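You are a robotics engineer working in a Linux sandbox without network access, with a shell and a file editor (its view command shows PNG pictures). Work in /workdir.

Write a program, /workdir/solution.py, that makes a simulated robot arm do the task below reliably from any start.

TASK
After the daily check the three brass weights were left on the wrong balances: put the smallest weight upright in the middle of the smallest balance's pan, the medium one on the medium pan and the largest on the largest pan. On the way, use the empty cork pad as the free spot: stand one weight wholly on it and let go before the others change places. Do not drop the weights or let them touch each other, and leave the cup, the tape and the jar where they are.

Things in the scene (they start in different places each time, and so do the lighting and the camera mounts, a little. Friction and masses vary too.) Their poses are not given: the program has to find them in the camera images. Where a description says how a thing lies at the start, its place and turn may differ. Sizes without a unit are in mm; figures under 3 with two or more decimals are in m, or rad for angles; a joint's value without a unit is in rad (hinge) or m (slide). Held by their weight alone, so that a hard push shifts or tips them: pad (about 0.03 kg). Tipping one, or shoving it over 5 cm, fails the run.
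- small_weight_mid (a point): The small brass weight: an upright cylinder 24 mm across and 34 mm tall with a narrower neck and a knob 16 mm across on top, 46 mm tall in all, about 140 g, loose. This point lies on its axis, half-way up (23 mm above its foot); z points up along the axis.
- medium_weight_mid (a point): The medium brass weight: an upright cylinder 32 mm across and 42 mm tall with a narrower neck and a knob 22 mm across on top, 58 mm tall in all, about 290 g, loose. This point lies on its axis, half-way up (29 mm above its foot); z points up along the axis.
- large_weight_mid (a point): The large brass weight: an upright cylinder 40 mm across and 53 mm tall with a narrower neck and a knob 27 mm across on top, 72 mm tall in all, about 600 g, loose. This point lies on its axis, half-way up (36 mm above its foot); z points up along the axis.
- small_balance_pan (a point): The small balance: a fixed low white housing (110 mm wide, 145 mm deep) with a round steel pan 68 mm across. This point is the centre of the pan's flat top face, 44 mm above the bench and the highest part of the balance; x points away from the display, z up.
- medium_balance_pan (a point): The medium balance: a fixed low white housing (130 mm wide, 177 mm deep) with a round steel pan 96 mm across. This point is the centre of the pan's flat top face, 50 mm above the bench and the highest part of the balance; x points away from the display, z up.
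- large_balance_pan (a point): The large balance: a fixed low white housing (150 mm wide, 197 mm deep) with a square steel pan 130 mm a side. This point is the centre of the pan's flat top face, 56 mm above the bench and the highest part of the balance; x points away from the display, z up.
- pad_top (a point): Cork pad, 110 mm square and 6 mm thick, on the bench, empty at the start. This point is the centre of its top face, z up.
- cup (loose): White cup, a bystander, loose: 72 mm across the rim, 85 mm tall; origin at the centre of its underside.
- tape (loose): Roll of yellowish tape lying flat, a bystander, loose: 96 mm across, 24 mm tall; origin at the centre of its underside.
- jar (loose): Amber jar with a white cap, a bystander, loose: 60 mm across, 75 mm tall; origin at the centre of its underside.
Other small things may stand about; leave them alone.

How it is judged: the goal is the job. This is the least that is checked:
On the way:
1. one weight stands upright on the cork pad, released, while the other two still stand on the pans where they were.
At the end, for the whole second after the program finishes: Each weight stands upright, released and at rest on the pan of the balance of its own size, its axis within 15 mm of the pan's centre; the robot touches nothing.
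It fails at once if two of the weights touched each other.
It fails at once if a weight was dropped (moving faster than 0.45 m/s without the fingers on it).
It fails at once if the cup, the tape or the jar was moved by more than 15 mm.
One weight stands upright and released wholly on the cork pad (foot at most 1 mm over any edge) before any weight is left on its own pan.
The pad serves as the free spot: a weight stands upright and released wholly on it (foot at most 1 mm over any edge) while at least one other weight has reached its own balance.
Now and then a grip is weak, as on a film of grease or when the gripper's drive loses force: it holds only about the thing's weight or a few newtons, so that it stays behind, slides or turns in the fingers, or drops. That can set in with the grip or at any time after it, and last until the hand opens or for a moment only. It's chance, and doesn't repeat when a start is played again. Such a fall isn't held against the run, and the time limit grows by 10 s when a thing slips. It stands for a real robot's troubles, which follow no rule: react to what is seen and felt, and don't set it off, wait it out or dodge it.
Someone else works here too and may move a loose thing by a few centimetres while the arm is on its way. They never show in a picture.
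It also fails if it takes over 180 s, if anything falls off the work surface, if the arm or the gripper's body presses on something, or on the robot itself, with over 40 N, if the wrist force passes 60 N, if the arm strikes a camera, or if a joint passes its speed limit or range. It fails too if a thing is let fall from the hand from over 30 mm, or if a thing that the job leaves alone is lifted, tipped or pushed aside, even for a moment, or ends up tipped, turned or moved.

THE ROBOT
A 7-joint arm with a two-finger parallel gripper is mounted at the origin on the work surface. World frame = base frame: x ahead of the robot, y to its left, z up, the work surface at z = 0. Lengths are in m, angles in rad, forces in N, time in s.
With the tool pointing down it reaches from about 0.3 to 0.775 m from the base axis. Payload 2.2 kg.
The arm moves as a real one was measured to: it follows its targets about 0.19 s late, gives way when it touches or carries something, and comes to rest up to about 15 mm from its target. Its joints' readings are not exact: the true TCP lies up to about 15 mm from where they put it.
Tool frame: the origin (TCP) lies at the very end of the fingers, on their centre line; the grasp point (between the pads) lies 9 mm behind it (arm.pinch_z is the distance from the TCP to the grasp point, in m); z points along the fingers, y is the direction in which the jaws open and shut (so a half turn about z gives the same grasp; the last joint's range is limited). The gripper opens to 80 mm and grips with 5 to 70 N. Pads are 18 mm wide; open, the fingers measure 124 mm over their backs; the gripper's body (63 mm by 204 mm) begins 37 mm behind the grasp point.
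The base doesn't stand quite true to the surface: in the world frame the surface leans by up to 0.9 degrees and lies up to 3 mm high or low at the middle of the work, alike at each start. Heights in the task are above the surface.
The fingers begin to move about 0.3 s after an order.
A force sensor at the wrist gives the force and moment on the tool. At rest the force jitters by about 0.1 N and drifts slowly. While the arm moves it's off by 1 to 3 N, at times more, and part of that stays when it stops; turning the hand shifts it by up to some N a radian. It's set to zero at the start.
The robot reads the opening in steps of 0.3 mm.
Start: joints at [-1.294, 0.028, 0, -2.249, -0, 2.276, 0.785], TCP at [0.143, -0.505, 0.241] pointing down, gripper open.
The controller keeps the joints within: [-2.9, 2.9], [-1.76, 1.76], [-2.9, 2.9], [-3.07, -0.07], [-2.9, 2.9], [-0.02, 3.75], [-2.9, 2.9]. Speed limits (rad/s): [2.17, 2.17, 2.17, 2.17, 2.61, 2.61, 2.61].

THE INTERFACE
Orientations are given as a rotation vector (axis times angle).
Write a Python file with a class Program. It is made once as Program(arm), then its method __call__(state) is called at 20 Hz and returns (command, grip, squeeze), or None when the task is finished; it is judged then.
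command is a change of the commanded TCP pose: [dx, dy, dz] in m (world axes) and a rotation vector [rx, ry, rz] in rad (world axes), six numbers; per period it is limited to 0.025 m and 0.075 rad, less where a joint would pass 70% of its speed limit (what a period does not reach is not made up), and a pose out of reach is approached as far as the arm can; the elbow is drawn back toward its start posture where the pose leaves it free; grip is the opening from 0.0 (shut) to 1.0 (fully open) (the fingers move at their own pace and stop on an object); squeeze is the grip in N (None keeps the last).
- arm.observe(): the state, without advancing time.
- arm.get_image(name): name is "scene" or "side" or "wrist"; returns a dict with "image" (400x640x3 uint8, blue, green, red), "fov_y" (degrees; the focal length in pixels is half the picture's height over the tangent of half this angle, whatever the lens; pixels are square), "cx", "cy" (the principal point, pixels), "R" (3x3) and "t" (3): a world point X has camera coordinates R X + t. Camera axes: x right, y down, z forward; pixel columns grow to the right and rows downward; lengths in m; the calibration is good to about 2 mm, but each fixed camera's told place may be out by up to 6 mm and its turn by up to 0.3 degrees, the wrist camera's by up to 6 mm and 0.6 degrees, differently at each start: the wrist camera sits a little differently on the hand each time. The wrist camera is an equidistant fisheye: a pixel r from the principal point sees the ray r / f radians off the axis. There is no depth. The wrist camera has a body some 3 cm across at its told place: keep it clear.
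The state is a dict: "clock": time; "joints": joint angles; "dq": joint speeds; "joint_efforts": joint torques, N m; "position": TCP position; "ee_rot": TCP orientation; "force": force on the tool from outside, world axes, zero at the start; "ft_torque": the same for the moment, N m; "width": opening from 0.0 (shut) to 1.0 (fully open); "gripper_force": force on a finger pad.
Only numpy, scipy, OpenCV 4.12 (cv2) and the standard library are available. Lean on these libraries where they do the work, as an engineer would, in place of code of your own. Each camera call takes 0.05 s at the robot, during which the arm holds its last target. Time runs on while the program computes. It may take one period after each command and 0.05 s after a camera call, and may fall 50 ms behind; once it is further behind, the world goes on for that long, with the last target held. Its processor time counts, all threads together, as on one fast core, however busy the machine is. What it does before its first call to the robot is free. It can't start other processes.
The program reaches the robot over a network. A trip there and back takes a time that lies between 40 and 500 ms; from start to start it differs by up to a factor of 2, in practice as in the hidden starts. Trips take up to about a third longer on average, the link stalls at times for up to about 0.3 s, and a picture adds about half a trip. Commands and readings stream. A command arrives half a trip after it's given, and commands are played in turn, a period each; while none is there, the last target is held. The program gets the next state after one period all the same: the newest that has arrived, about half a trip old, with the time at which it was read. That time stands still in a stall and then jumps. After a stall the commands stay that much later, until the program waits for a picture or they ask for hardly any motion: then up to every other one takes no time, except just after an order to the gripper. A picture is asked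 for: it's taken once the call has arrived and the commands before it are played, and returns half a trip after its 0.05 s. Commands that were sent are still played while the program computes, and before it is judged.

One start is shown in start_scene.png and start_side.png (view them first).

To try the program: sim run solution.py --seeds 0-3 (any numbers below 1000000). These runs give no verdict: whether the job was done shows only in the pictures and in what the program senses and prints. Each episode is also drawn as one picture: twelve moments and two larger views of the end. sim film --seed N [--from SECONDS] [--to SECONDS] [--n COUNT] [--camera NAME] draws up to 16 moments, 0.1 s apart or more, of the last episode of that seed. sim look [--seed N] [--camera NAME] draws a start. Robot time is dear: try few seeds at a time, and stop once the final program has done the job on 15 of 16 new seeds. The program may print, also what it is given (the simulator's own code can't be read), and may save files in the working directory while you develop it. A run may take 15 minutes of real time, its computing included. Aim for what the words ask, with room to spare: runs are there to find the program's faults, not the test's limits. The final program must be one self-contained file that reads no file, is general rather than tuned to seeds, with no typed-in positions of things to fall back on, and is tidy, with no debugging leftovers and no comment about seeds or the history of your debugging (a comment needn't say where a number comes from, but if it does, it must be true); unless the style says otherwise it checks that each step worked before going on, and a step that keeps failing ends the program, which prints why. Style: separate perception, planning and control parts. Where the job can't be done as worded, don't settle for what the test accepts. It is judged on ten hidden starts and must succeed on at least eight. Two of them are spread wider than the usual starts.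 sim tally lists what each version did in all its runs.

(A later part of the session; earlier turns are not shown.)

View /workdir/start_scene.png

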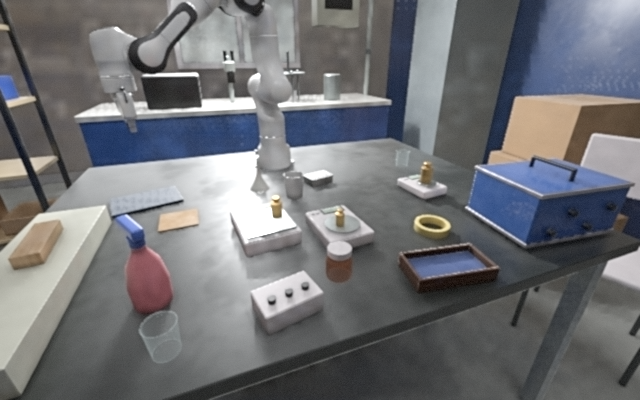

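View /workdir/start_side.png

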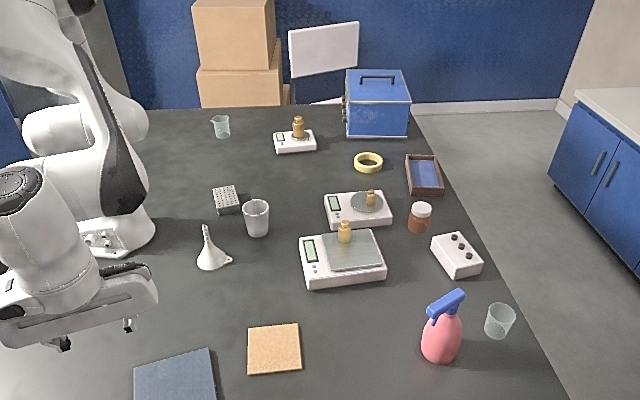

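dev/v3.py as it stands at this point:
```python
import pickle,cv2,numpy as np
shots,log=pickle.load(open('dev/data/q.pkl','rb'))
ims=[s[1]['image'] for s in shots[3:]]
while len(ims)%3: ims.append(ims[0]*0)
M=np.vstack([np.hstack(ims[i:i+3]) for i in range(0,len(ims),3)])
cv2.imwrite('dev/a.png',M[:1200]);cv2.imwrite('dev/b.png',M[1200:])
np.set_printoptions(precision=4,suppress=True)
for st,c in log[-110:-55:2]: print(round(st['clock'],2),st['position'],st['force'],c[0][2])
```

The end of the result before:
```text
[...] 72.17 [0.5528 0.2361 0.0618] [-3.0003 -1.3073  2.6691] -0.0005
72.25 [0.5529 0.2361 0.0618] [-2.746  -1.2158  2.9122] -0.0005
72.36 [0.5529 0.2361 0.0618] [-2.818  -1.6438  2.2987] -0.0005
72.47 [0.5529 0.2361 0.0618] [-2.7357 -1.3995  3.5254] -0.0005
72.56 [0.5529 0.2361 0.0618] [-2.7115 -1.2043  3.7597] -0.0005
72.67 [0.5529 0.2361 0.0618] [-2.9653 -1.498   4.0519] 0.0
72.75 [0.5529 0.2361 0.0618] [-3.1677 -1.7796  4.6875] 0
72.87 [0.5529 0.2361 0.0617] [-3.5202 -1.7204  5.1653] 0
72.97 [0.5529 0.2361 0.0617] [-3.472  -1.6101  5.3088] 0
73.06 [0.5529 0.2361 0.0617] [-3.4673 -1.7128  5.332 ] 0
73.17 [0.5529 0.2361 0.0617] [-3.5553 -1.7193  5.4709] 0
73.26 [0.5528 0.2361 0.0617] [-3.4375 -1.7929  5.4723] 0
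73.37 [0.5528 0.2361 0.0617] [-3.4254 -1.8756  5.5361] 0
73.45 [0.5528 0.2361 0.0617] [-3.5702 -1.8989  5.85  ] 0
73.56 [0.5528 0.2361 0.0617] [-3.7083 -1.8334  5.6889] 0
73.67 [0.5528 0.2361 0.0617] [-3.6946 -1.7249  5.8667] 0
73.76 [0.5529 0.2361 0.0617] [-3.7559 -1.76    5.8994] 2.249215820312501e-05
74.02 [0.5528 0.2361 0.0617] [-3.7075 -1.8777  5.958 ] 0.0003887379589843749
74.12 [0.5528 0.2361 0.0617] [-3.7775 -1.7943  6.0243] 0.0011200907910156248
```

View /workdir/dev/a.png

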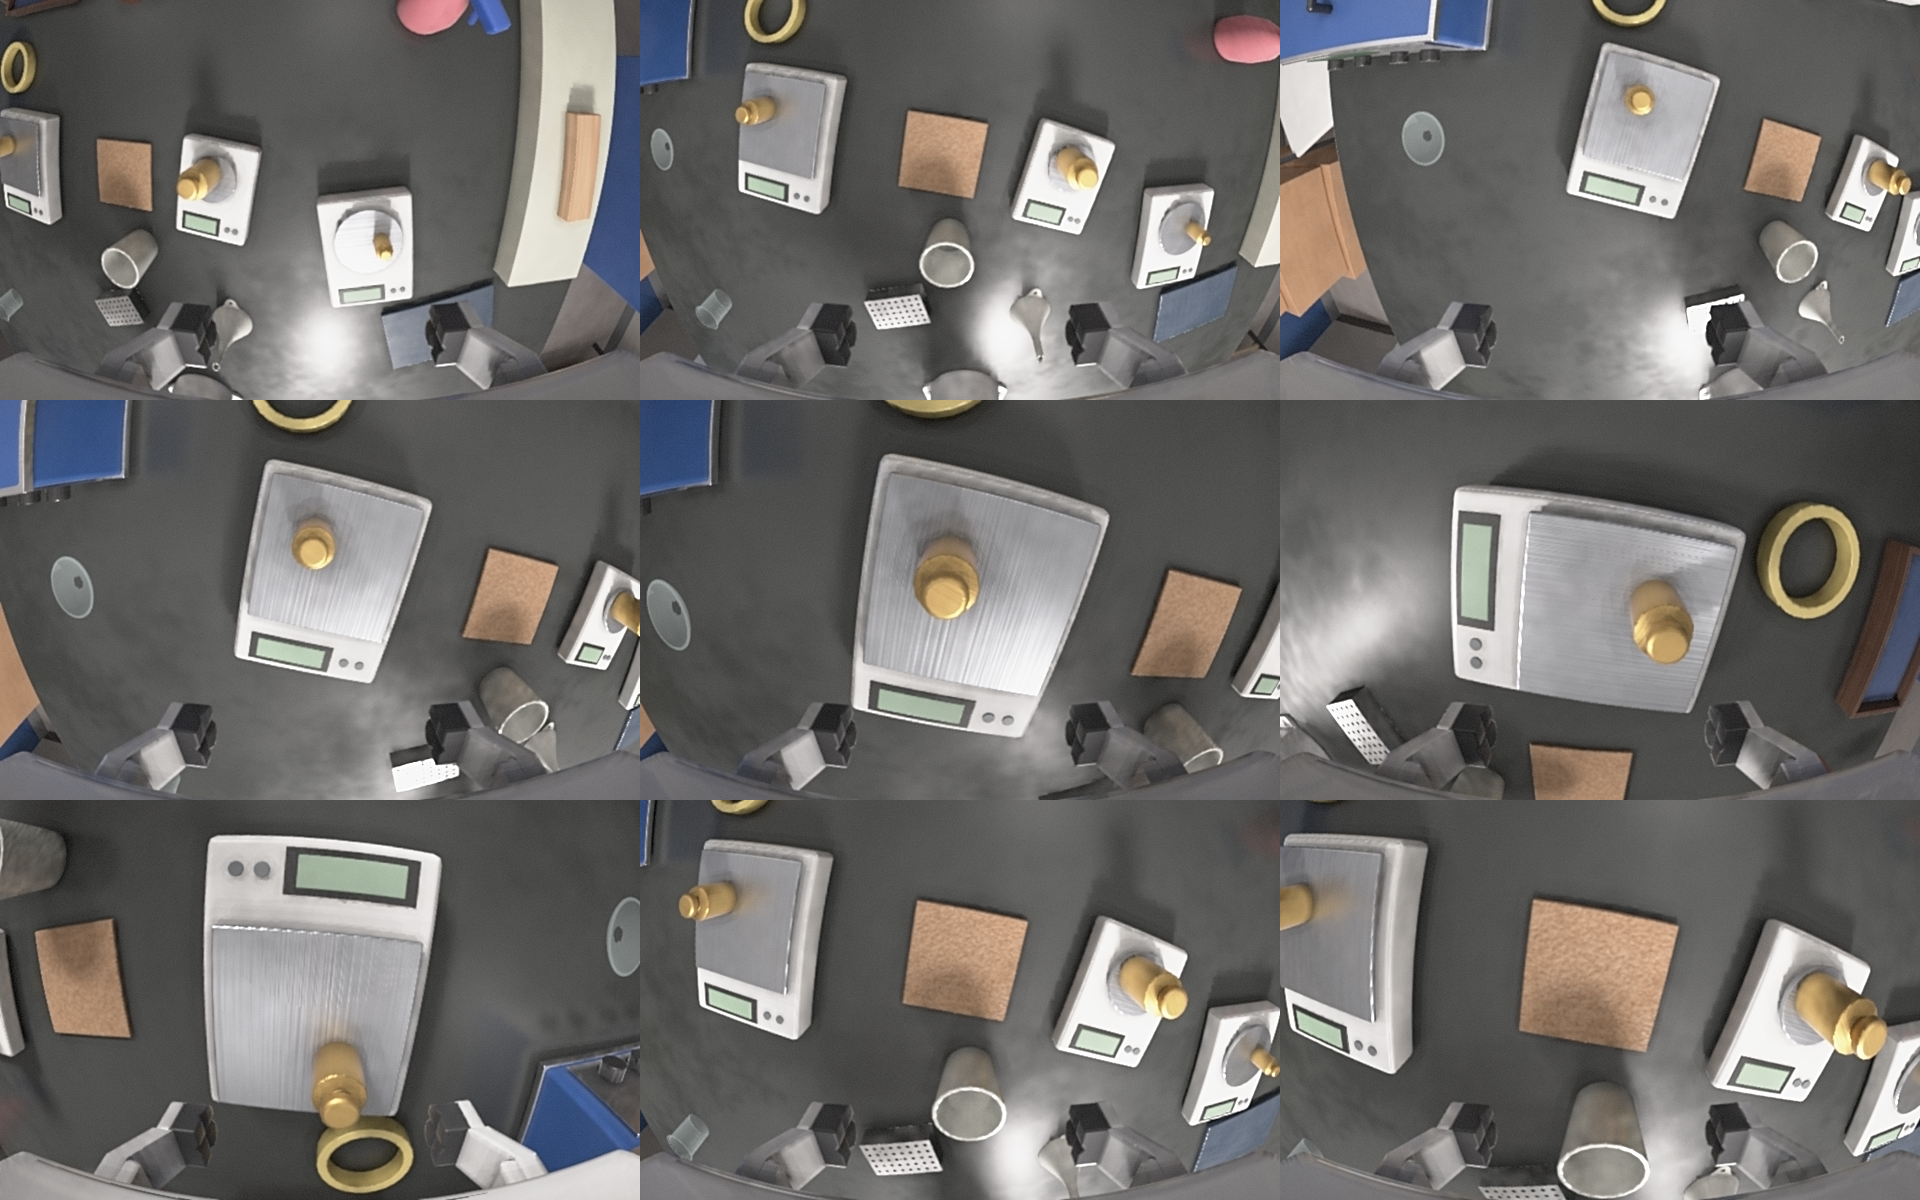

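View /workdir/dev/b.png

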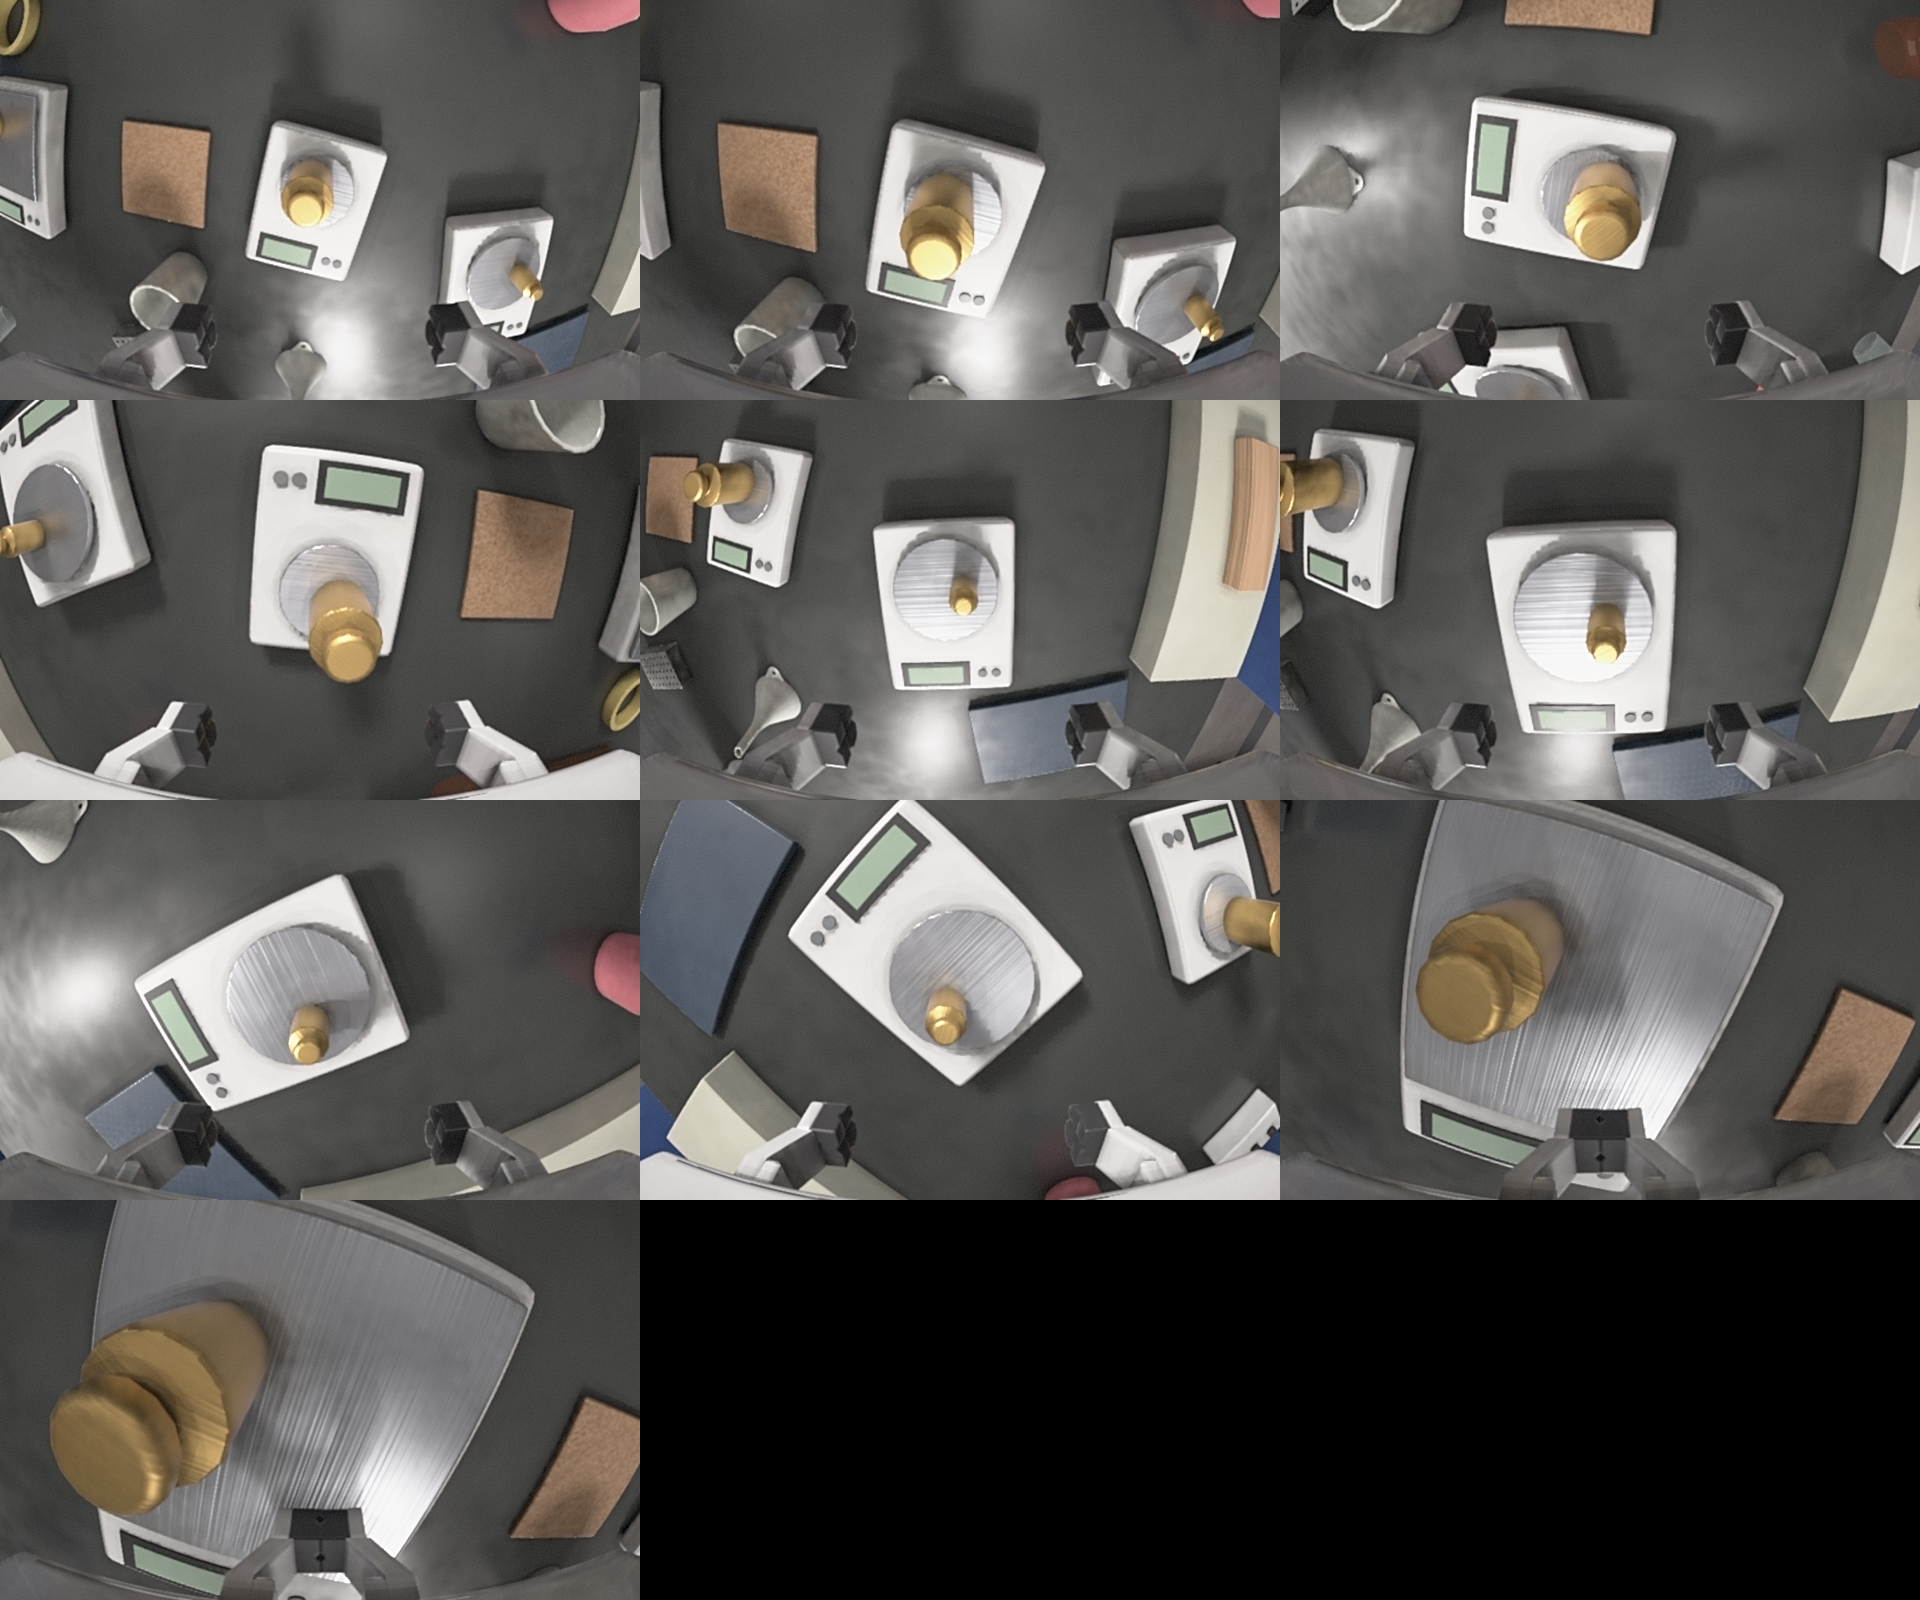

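```bash
cd /workdir; cat > dev/ba.py <<'E'
import pickle,cv2,numpy as np
from scipy.spatial.transform import Rotation as Ro
from scipy.optimize import least_squares
np.set_printoptions(precision=4,suppress=True,linewidth=150)
shots,log=pickle.load(open('dev/data/q.pkl','rb'))
f=200/np.tan(np.radians(shots[2][1]['fov_y'])/2);cx,cy=shots[2][1]['cx'],shots[2][1]['cy']
def proj(w,m,X):
    P=Ro.from_rotvec(m[3:]).apply(X@w['R'].T+w['t']-m[:3]); r=np.hypot(P[...,0],P[...,1]); th=np.arctan2(r,P[...,2])
    return np.stack([cx+f*th*P[...,0]/r,cy+f*th*P[...,1]/r],-1)
DIM={'S':(.110,.145,.044,.034),'M':(.130,.177,.050,.048),'L':(.150,.197,.056,.065)}
# back,H,dx,dy,dl,dw
G0={'S':[.046,.036,-.078,.014,.047,.021],'M':[.060,.042,-.095,.017,.058,.021],'L':[.075,.048,-.100,.019,.069,.021]}
P0={'S':[.53,-.153,0,-.23,0,0],'M':[.44,-.37,0,.09,0,0],'L':[.58,.265,0,-.24,0,0]}
def rect(x0,x1,y0,y1,z,n=12,c=.1):
    u=np.linspace(c,1-c,n);C=np.array([[x0,y0],[x1,y0],[x1,y1],[x0,y1],[x0,y0]])
    P=np.vstack([C[i]+u[:,None]*(C[i+1]-C[i]) for i in range(4)]);N=np.repeat([[0,-1,0],[1,0,0],[0,1,0],[-1,0,0]],n,0)
    return np.c_[P,np.full(len(P),z)],N
def model(k,g,p,C):
    W,D,Hp,r=DIM[k];b,H,dx,dy,dl,dw=g
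    A,NA=rect(b-D,b,-W/2,W/2,H,20);B,NB=rect(dx-dw/2,dx+dw/2,dy-dl/2,dy+dl/2,H+.001)
    if k=='L':Q,NQ=rect(-r,r,-r,r,Hp)
    else:
        a=np.linspace(0,2*np.pi,48,endpoint=False);NQ=np.c_[np.cos(a),np.sin(a),0*a];Q=NQ*r+[0,0,Hp]
    R=Ro.from_euler('zyx',p[3:]);X=R.apply(np.vstack([A,B,Q]))+p[:3];N=R.apply(np.vstack([NA,NB,NQ]))
    kind=np.r_[np.zeros(len(A)),np.ones(len(B)),np.ones(len(Q))*2]
    return X,N,kind
V=[(s[2],s[1]) for s in shots if s[2] in DIM]
def unpack(x): return x[:6],{k:(x[6+12*i:12+12*i],x[12+12*i:18+12*i]) for i,k in enumerate('SML')}
x0=np.r_[np.zeros(6),*[np.r_[G0[k],P0[k]] for k in 'SML']];x=x0.copy();x[0]=-0.003
sig=np.r_[[.004]*3,[.006]*3,np.tile([.01]*6+[.1,.1,.1,1,.02,.02],3)]
for rng in (16,12,8,6,4,3,3):
    m,B=unpack(x);obs=[]
    for k,w in V:
        C=-w['R'].T@w['t'];X,N,kind=model(k,*B[k],C);u=proj(w,m,X);t=proj(w,m,X+1e-3*np.cross([0,0,1],N))-u
        n=np.c_[t[:,1],-t[:,0]];n/=np.linalg.norm(n,axis=1)[:,None];n*=np.sign(((proj(w,m,X+1e-3*N)-u)*n).sum(1))[:,None]
        s=np.arange(-rng,rng+.1,.25);S=(u[:,None]+s[None,:,None]*n[:,None]).astype('f4')
        I=cv2.remap(cv2.GaussianBlur(w['image'].astype('f4'),(0,0),.8),S[...,0],S[...,1],cv2.INTER_LINEAR)
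        g=np.gradient(I.mean(-1),axis=1)*4;gg=np.gradient(I[...,1]-.5*(I[...,0]+I[...,2]),axis=1)*4
        sc=np.where(kind[:,None]==0,-g,np.where(kind[:,None]==1,-g,g));j=sc.argmax(1)
        facing=((C-X)*N).sum(1)>0
        ok=(sc.max(1)>6)&(j>0)&(j<len(s)-1)&(u[:,1]<340)&(u[:,1]>5)&~(facing&(kind!=1))
        obs.append((ok,u+s[j][:,None]*n,n))
    def res(x):
        m,B=unpack(x);r=[(x-x0)/sig]
        for (k,w),(ok,q,n) in zip(V,obs):
            X,N,kind=model(k,*B[k],None);r.append(((proj(w,m,X)-q)*n).sum(1)[ok])
        return np.concatenate(r)
    o=least_squares(res,x,loss='soft_l1',f_scale=.7,x_scale=sig);x=o.x;print(rng,np.median(abs(o.fun)))
m,B=unpack(x);print('mount',m);[print(k,*B[k]) for k in B]
w=V[0][1];Rt=Ro.from_rotvec(shots[6][3]['ee_rot']).as_matrix();print('mount in tool',Rt.T@w['R'].T@m[:3])
ims=[]
for (k,w),(ok,q,n) in zip(V,obs):
    im=cv2.resize(w['image'],None,fx=2,fy=2,interpolation=cv2.INTER_CUBIC)
    for p in proj(w,m,model(k,*B[k],None)[0]): cv2.circle(im,tuple(np.round(p*2+.5).astype(int)),1,(0,0,255),-1)
    ims.append(im[30:730,330:930])
cv2.imwrite('dev/a.png',np.vstack([np.hstack(ims[i+1:i+4]) for i in (0,4,8)]))
pickle.dump((m,B),open('dev/data/ba.pkl','wb'))
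E
python3 dev/ba.py
```

View /workdir/dev/a.png

```text
16 1.2889716047358868
12 0.7551114489301021
8 0.7119520851221971
6 0.6470034845037567
4 0.6178107204603648
3 0.571443700267571
3 0.5420482416656268
mount [ 0.0064 -0.0077  0.0105 -0.0047  0.0272 -0.0323]
S [ 0.0489  0.0315 -0.0807  0.0134  0.0495  0.0298] [ 0.523  -0.1461 -0.0103 -0.2703  0.01   -0.0025]
M [ 0.0533  0.0407 -0.0909  0.0161  0.0513 -0.0056] [ 0.435  -0.3565 -0.0157  0.0837  0.0388 -0.0043]
L [ 0.0919  0.0399 -0.1022  0.0285  0.0888  0.0055] [ 0.5754  0.2551 -0.0034 -0.2767 -0.0103 -0.0165]
mount in tool [0.0034 0.0064 0.0126]
```

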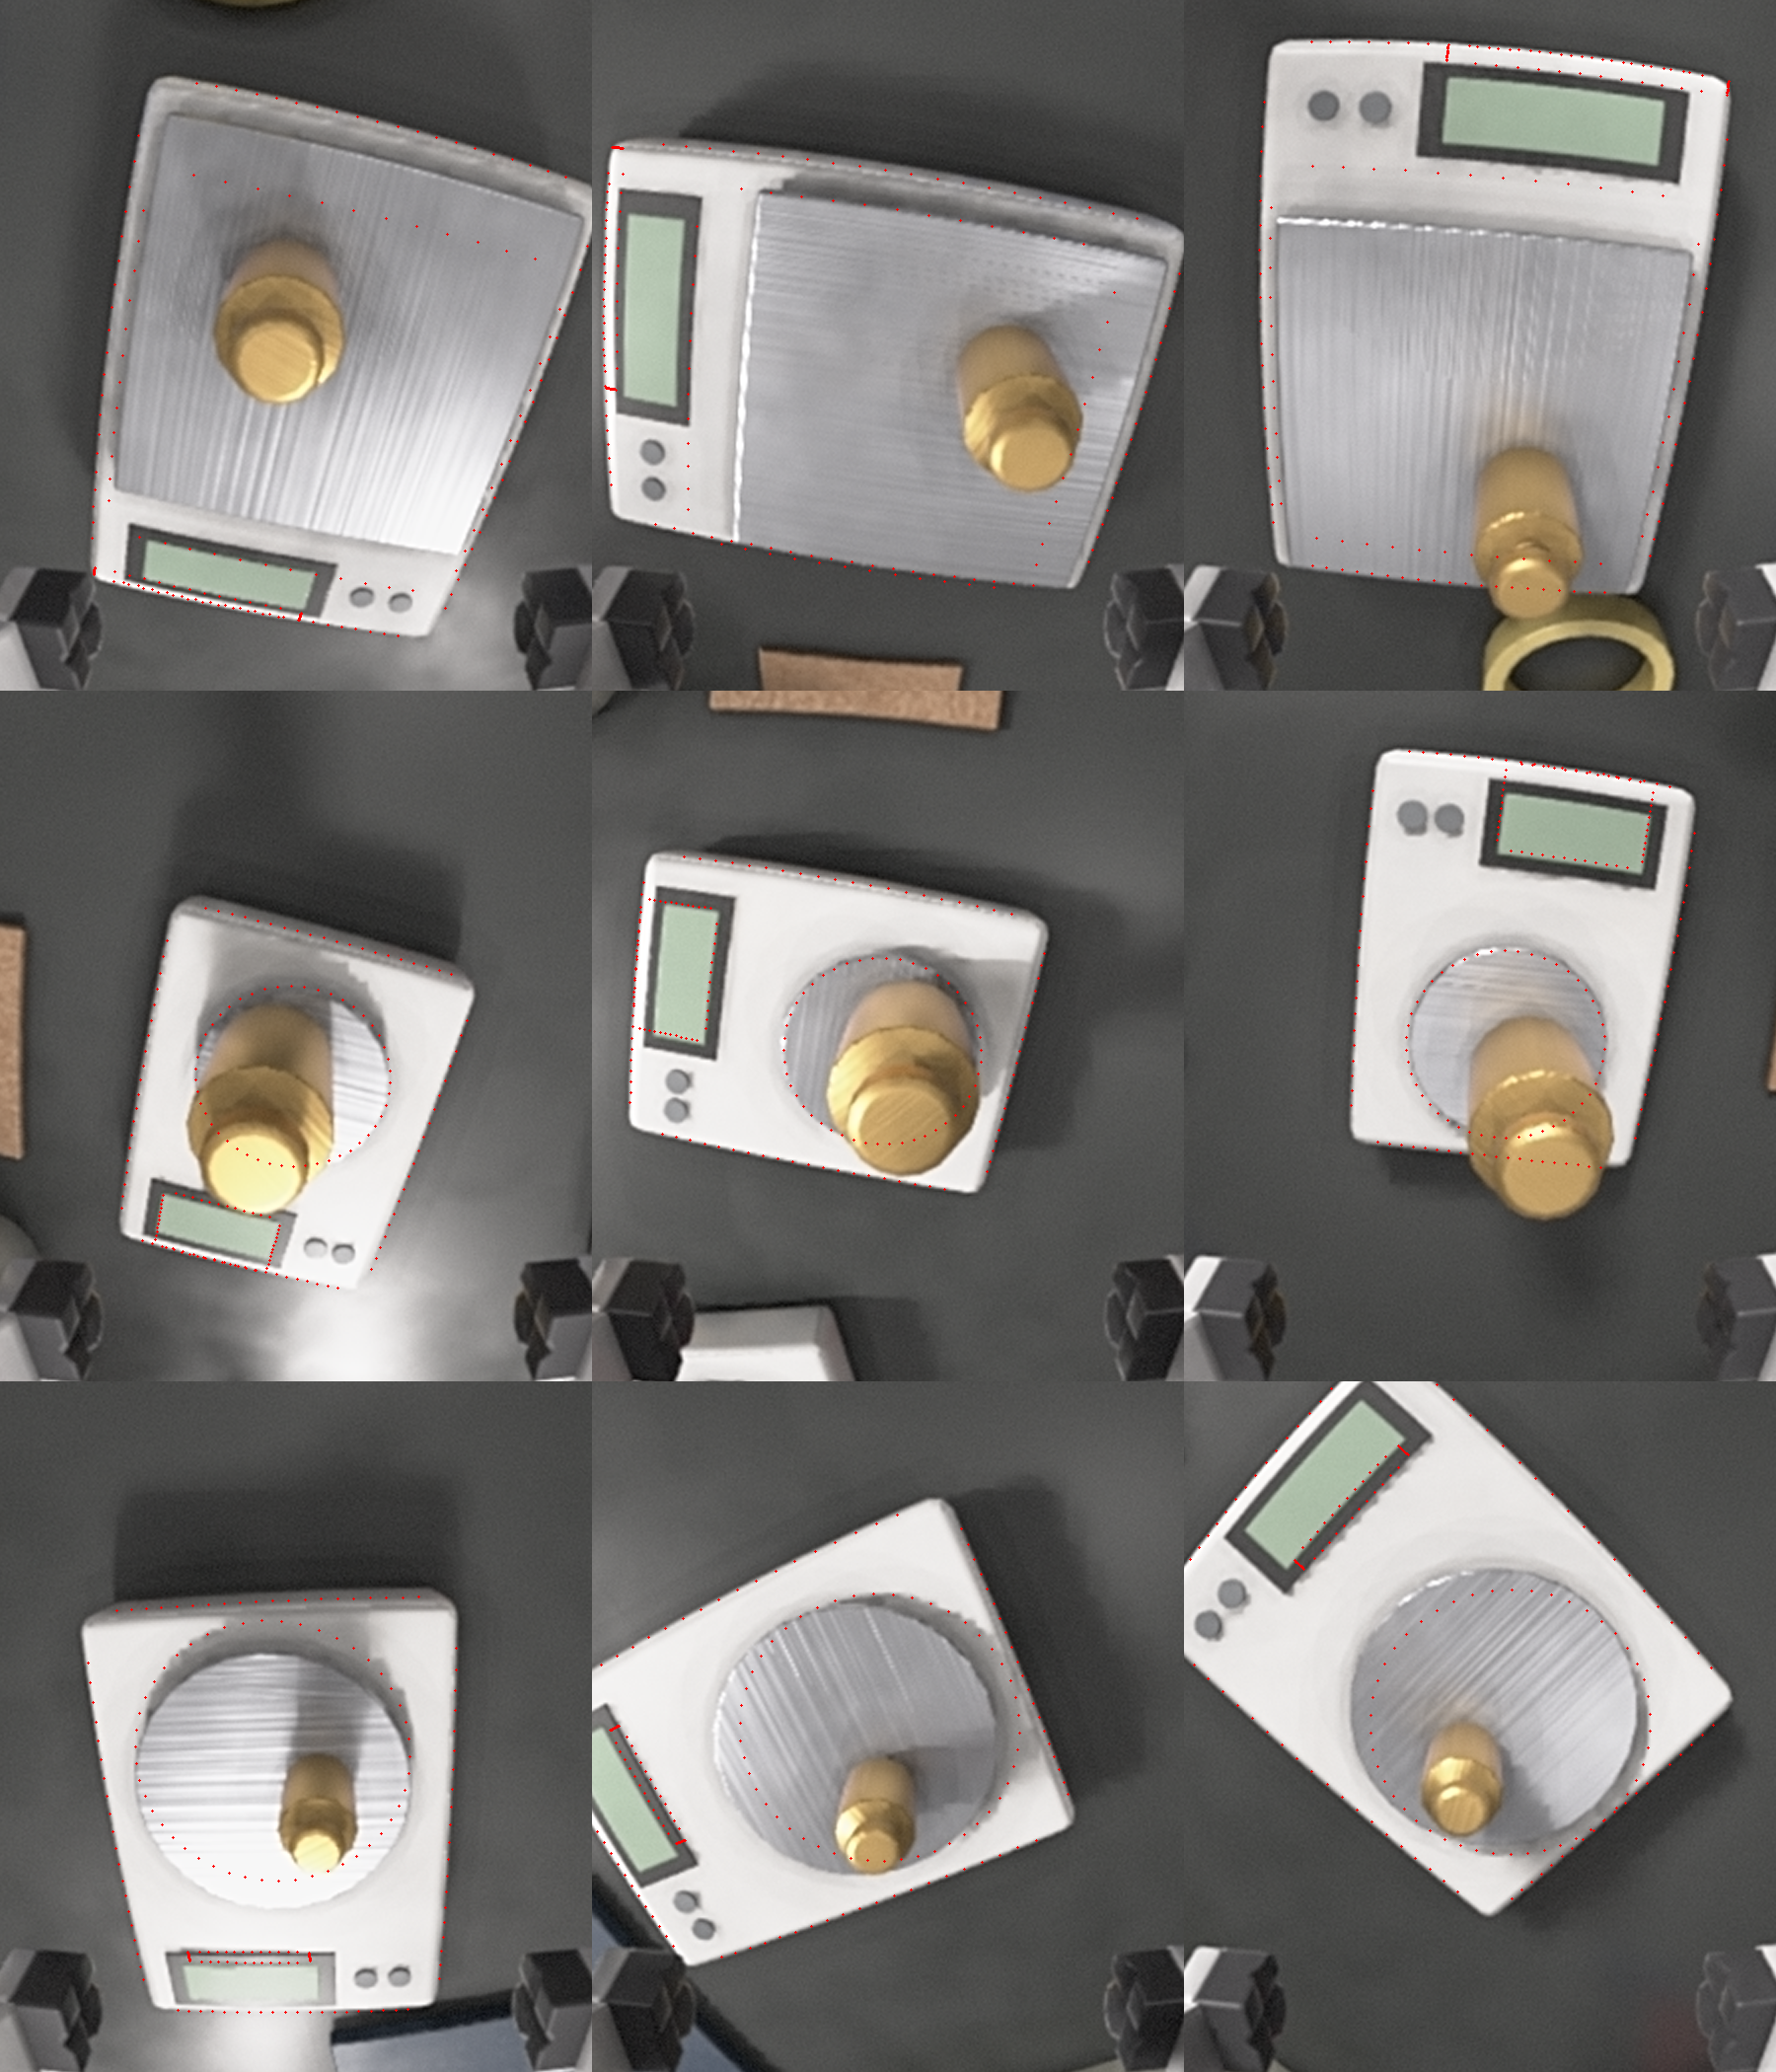

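```bash
cd /workdir; python3 - <<'E'
s=open('dev/ba.py').read()
s=s.replace("for rng in (16,12,8,6,4,3,3):","for it,rng in enumerate((16,12,12,12,8,8,6,6,4,3,3)):")
s=s.replace("np.where(kind[:,None]==1,-g,g))","np.where(kind[:,None]==1,-gg*(4 if it<8 else 0)-g*(it>=8),-np.gradient(I[...,0]-I[...,2],axis=1)*4*8))")
s=s.replace("~(facing&(kind!=1))","~(facing&(kind==0))&((kind<2)|(it>1))")
s=s.replace("x[0]=-0.003","x[0]=0.005")
s=s.replace("ims=[]\n","ims=[];t=[]\n").replace("    ims.append(","    I=cv2.GaussianBlur(w['image'].astype('f4'),(0,0),1);t.append(np.clip(128+8*(I[...,0]-I[...,2]),0,255)[:,150:500].astype('u1'))\n    ims.append(")
s+="cv2.imwrite('dev/b.png',np.vstack([np.hstack(t[i:i+4]) for i in (0,4,8)]))\n"
open('dev/ba.py','w').write(s)
E
python3 dev/ba.py
```

View /workdir/dev/a.png

View /workdir/dev/b.png

```text
16 0.7370482683266812
12 0.5169198917233109
12 0.5992366541132854
12 0.5795268137524084
8 0.5434075168904573
8 0.5361720274630851
6 0.5301628146101968
6 0.5408353717628239
4 0.6023945683832412
3 0.5541169964084356
3 0.5292618454835514
mount [ 0.0079 -0.009   0.0104  0.0001  0.0338 -0.047 ]
S [ 0.0506  0.0328 -0.0745  0.0132  0.0493  0.0204] [ 0.5212 -0.1453 -0.0116 -0.2885  0.0215  0.0034]
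M [ 0.0627  0.037  -0.0954  0.0155  0.0582  0.02  ] [ 0.4259 -0.3569 -0.0116  0.0689  0.0475 -0.0135]
L [ 0.0754  0.0444 -0.1018  0.0179  0.0678  0.0207] [ 0.5912  0.2505 -0.0073 -0.2942 -0.0036 -0.0019]
mount in tool [0.0047 0.0079 0.013 ]
```

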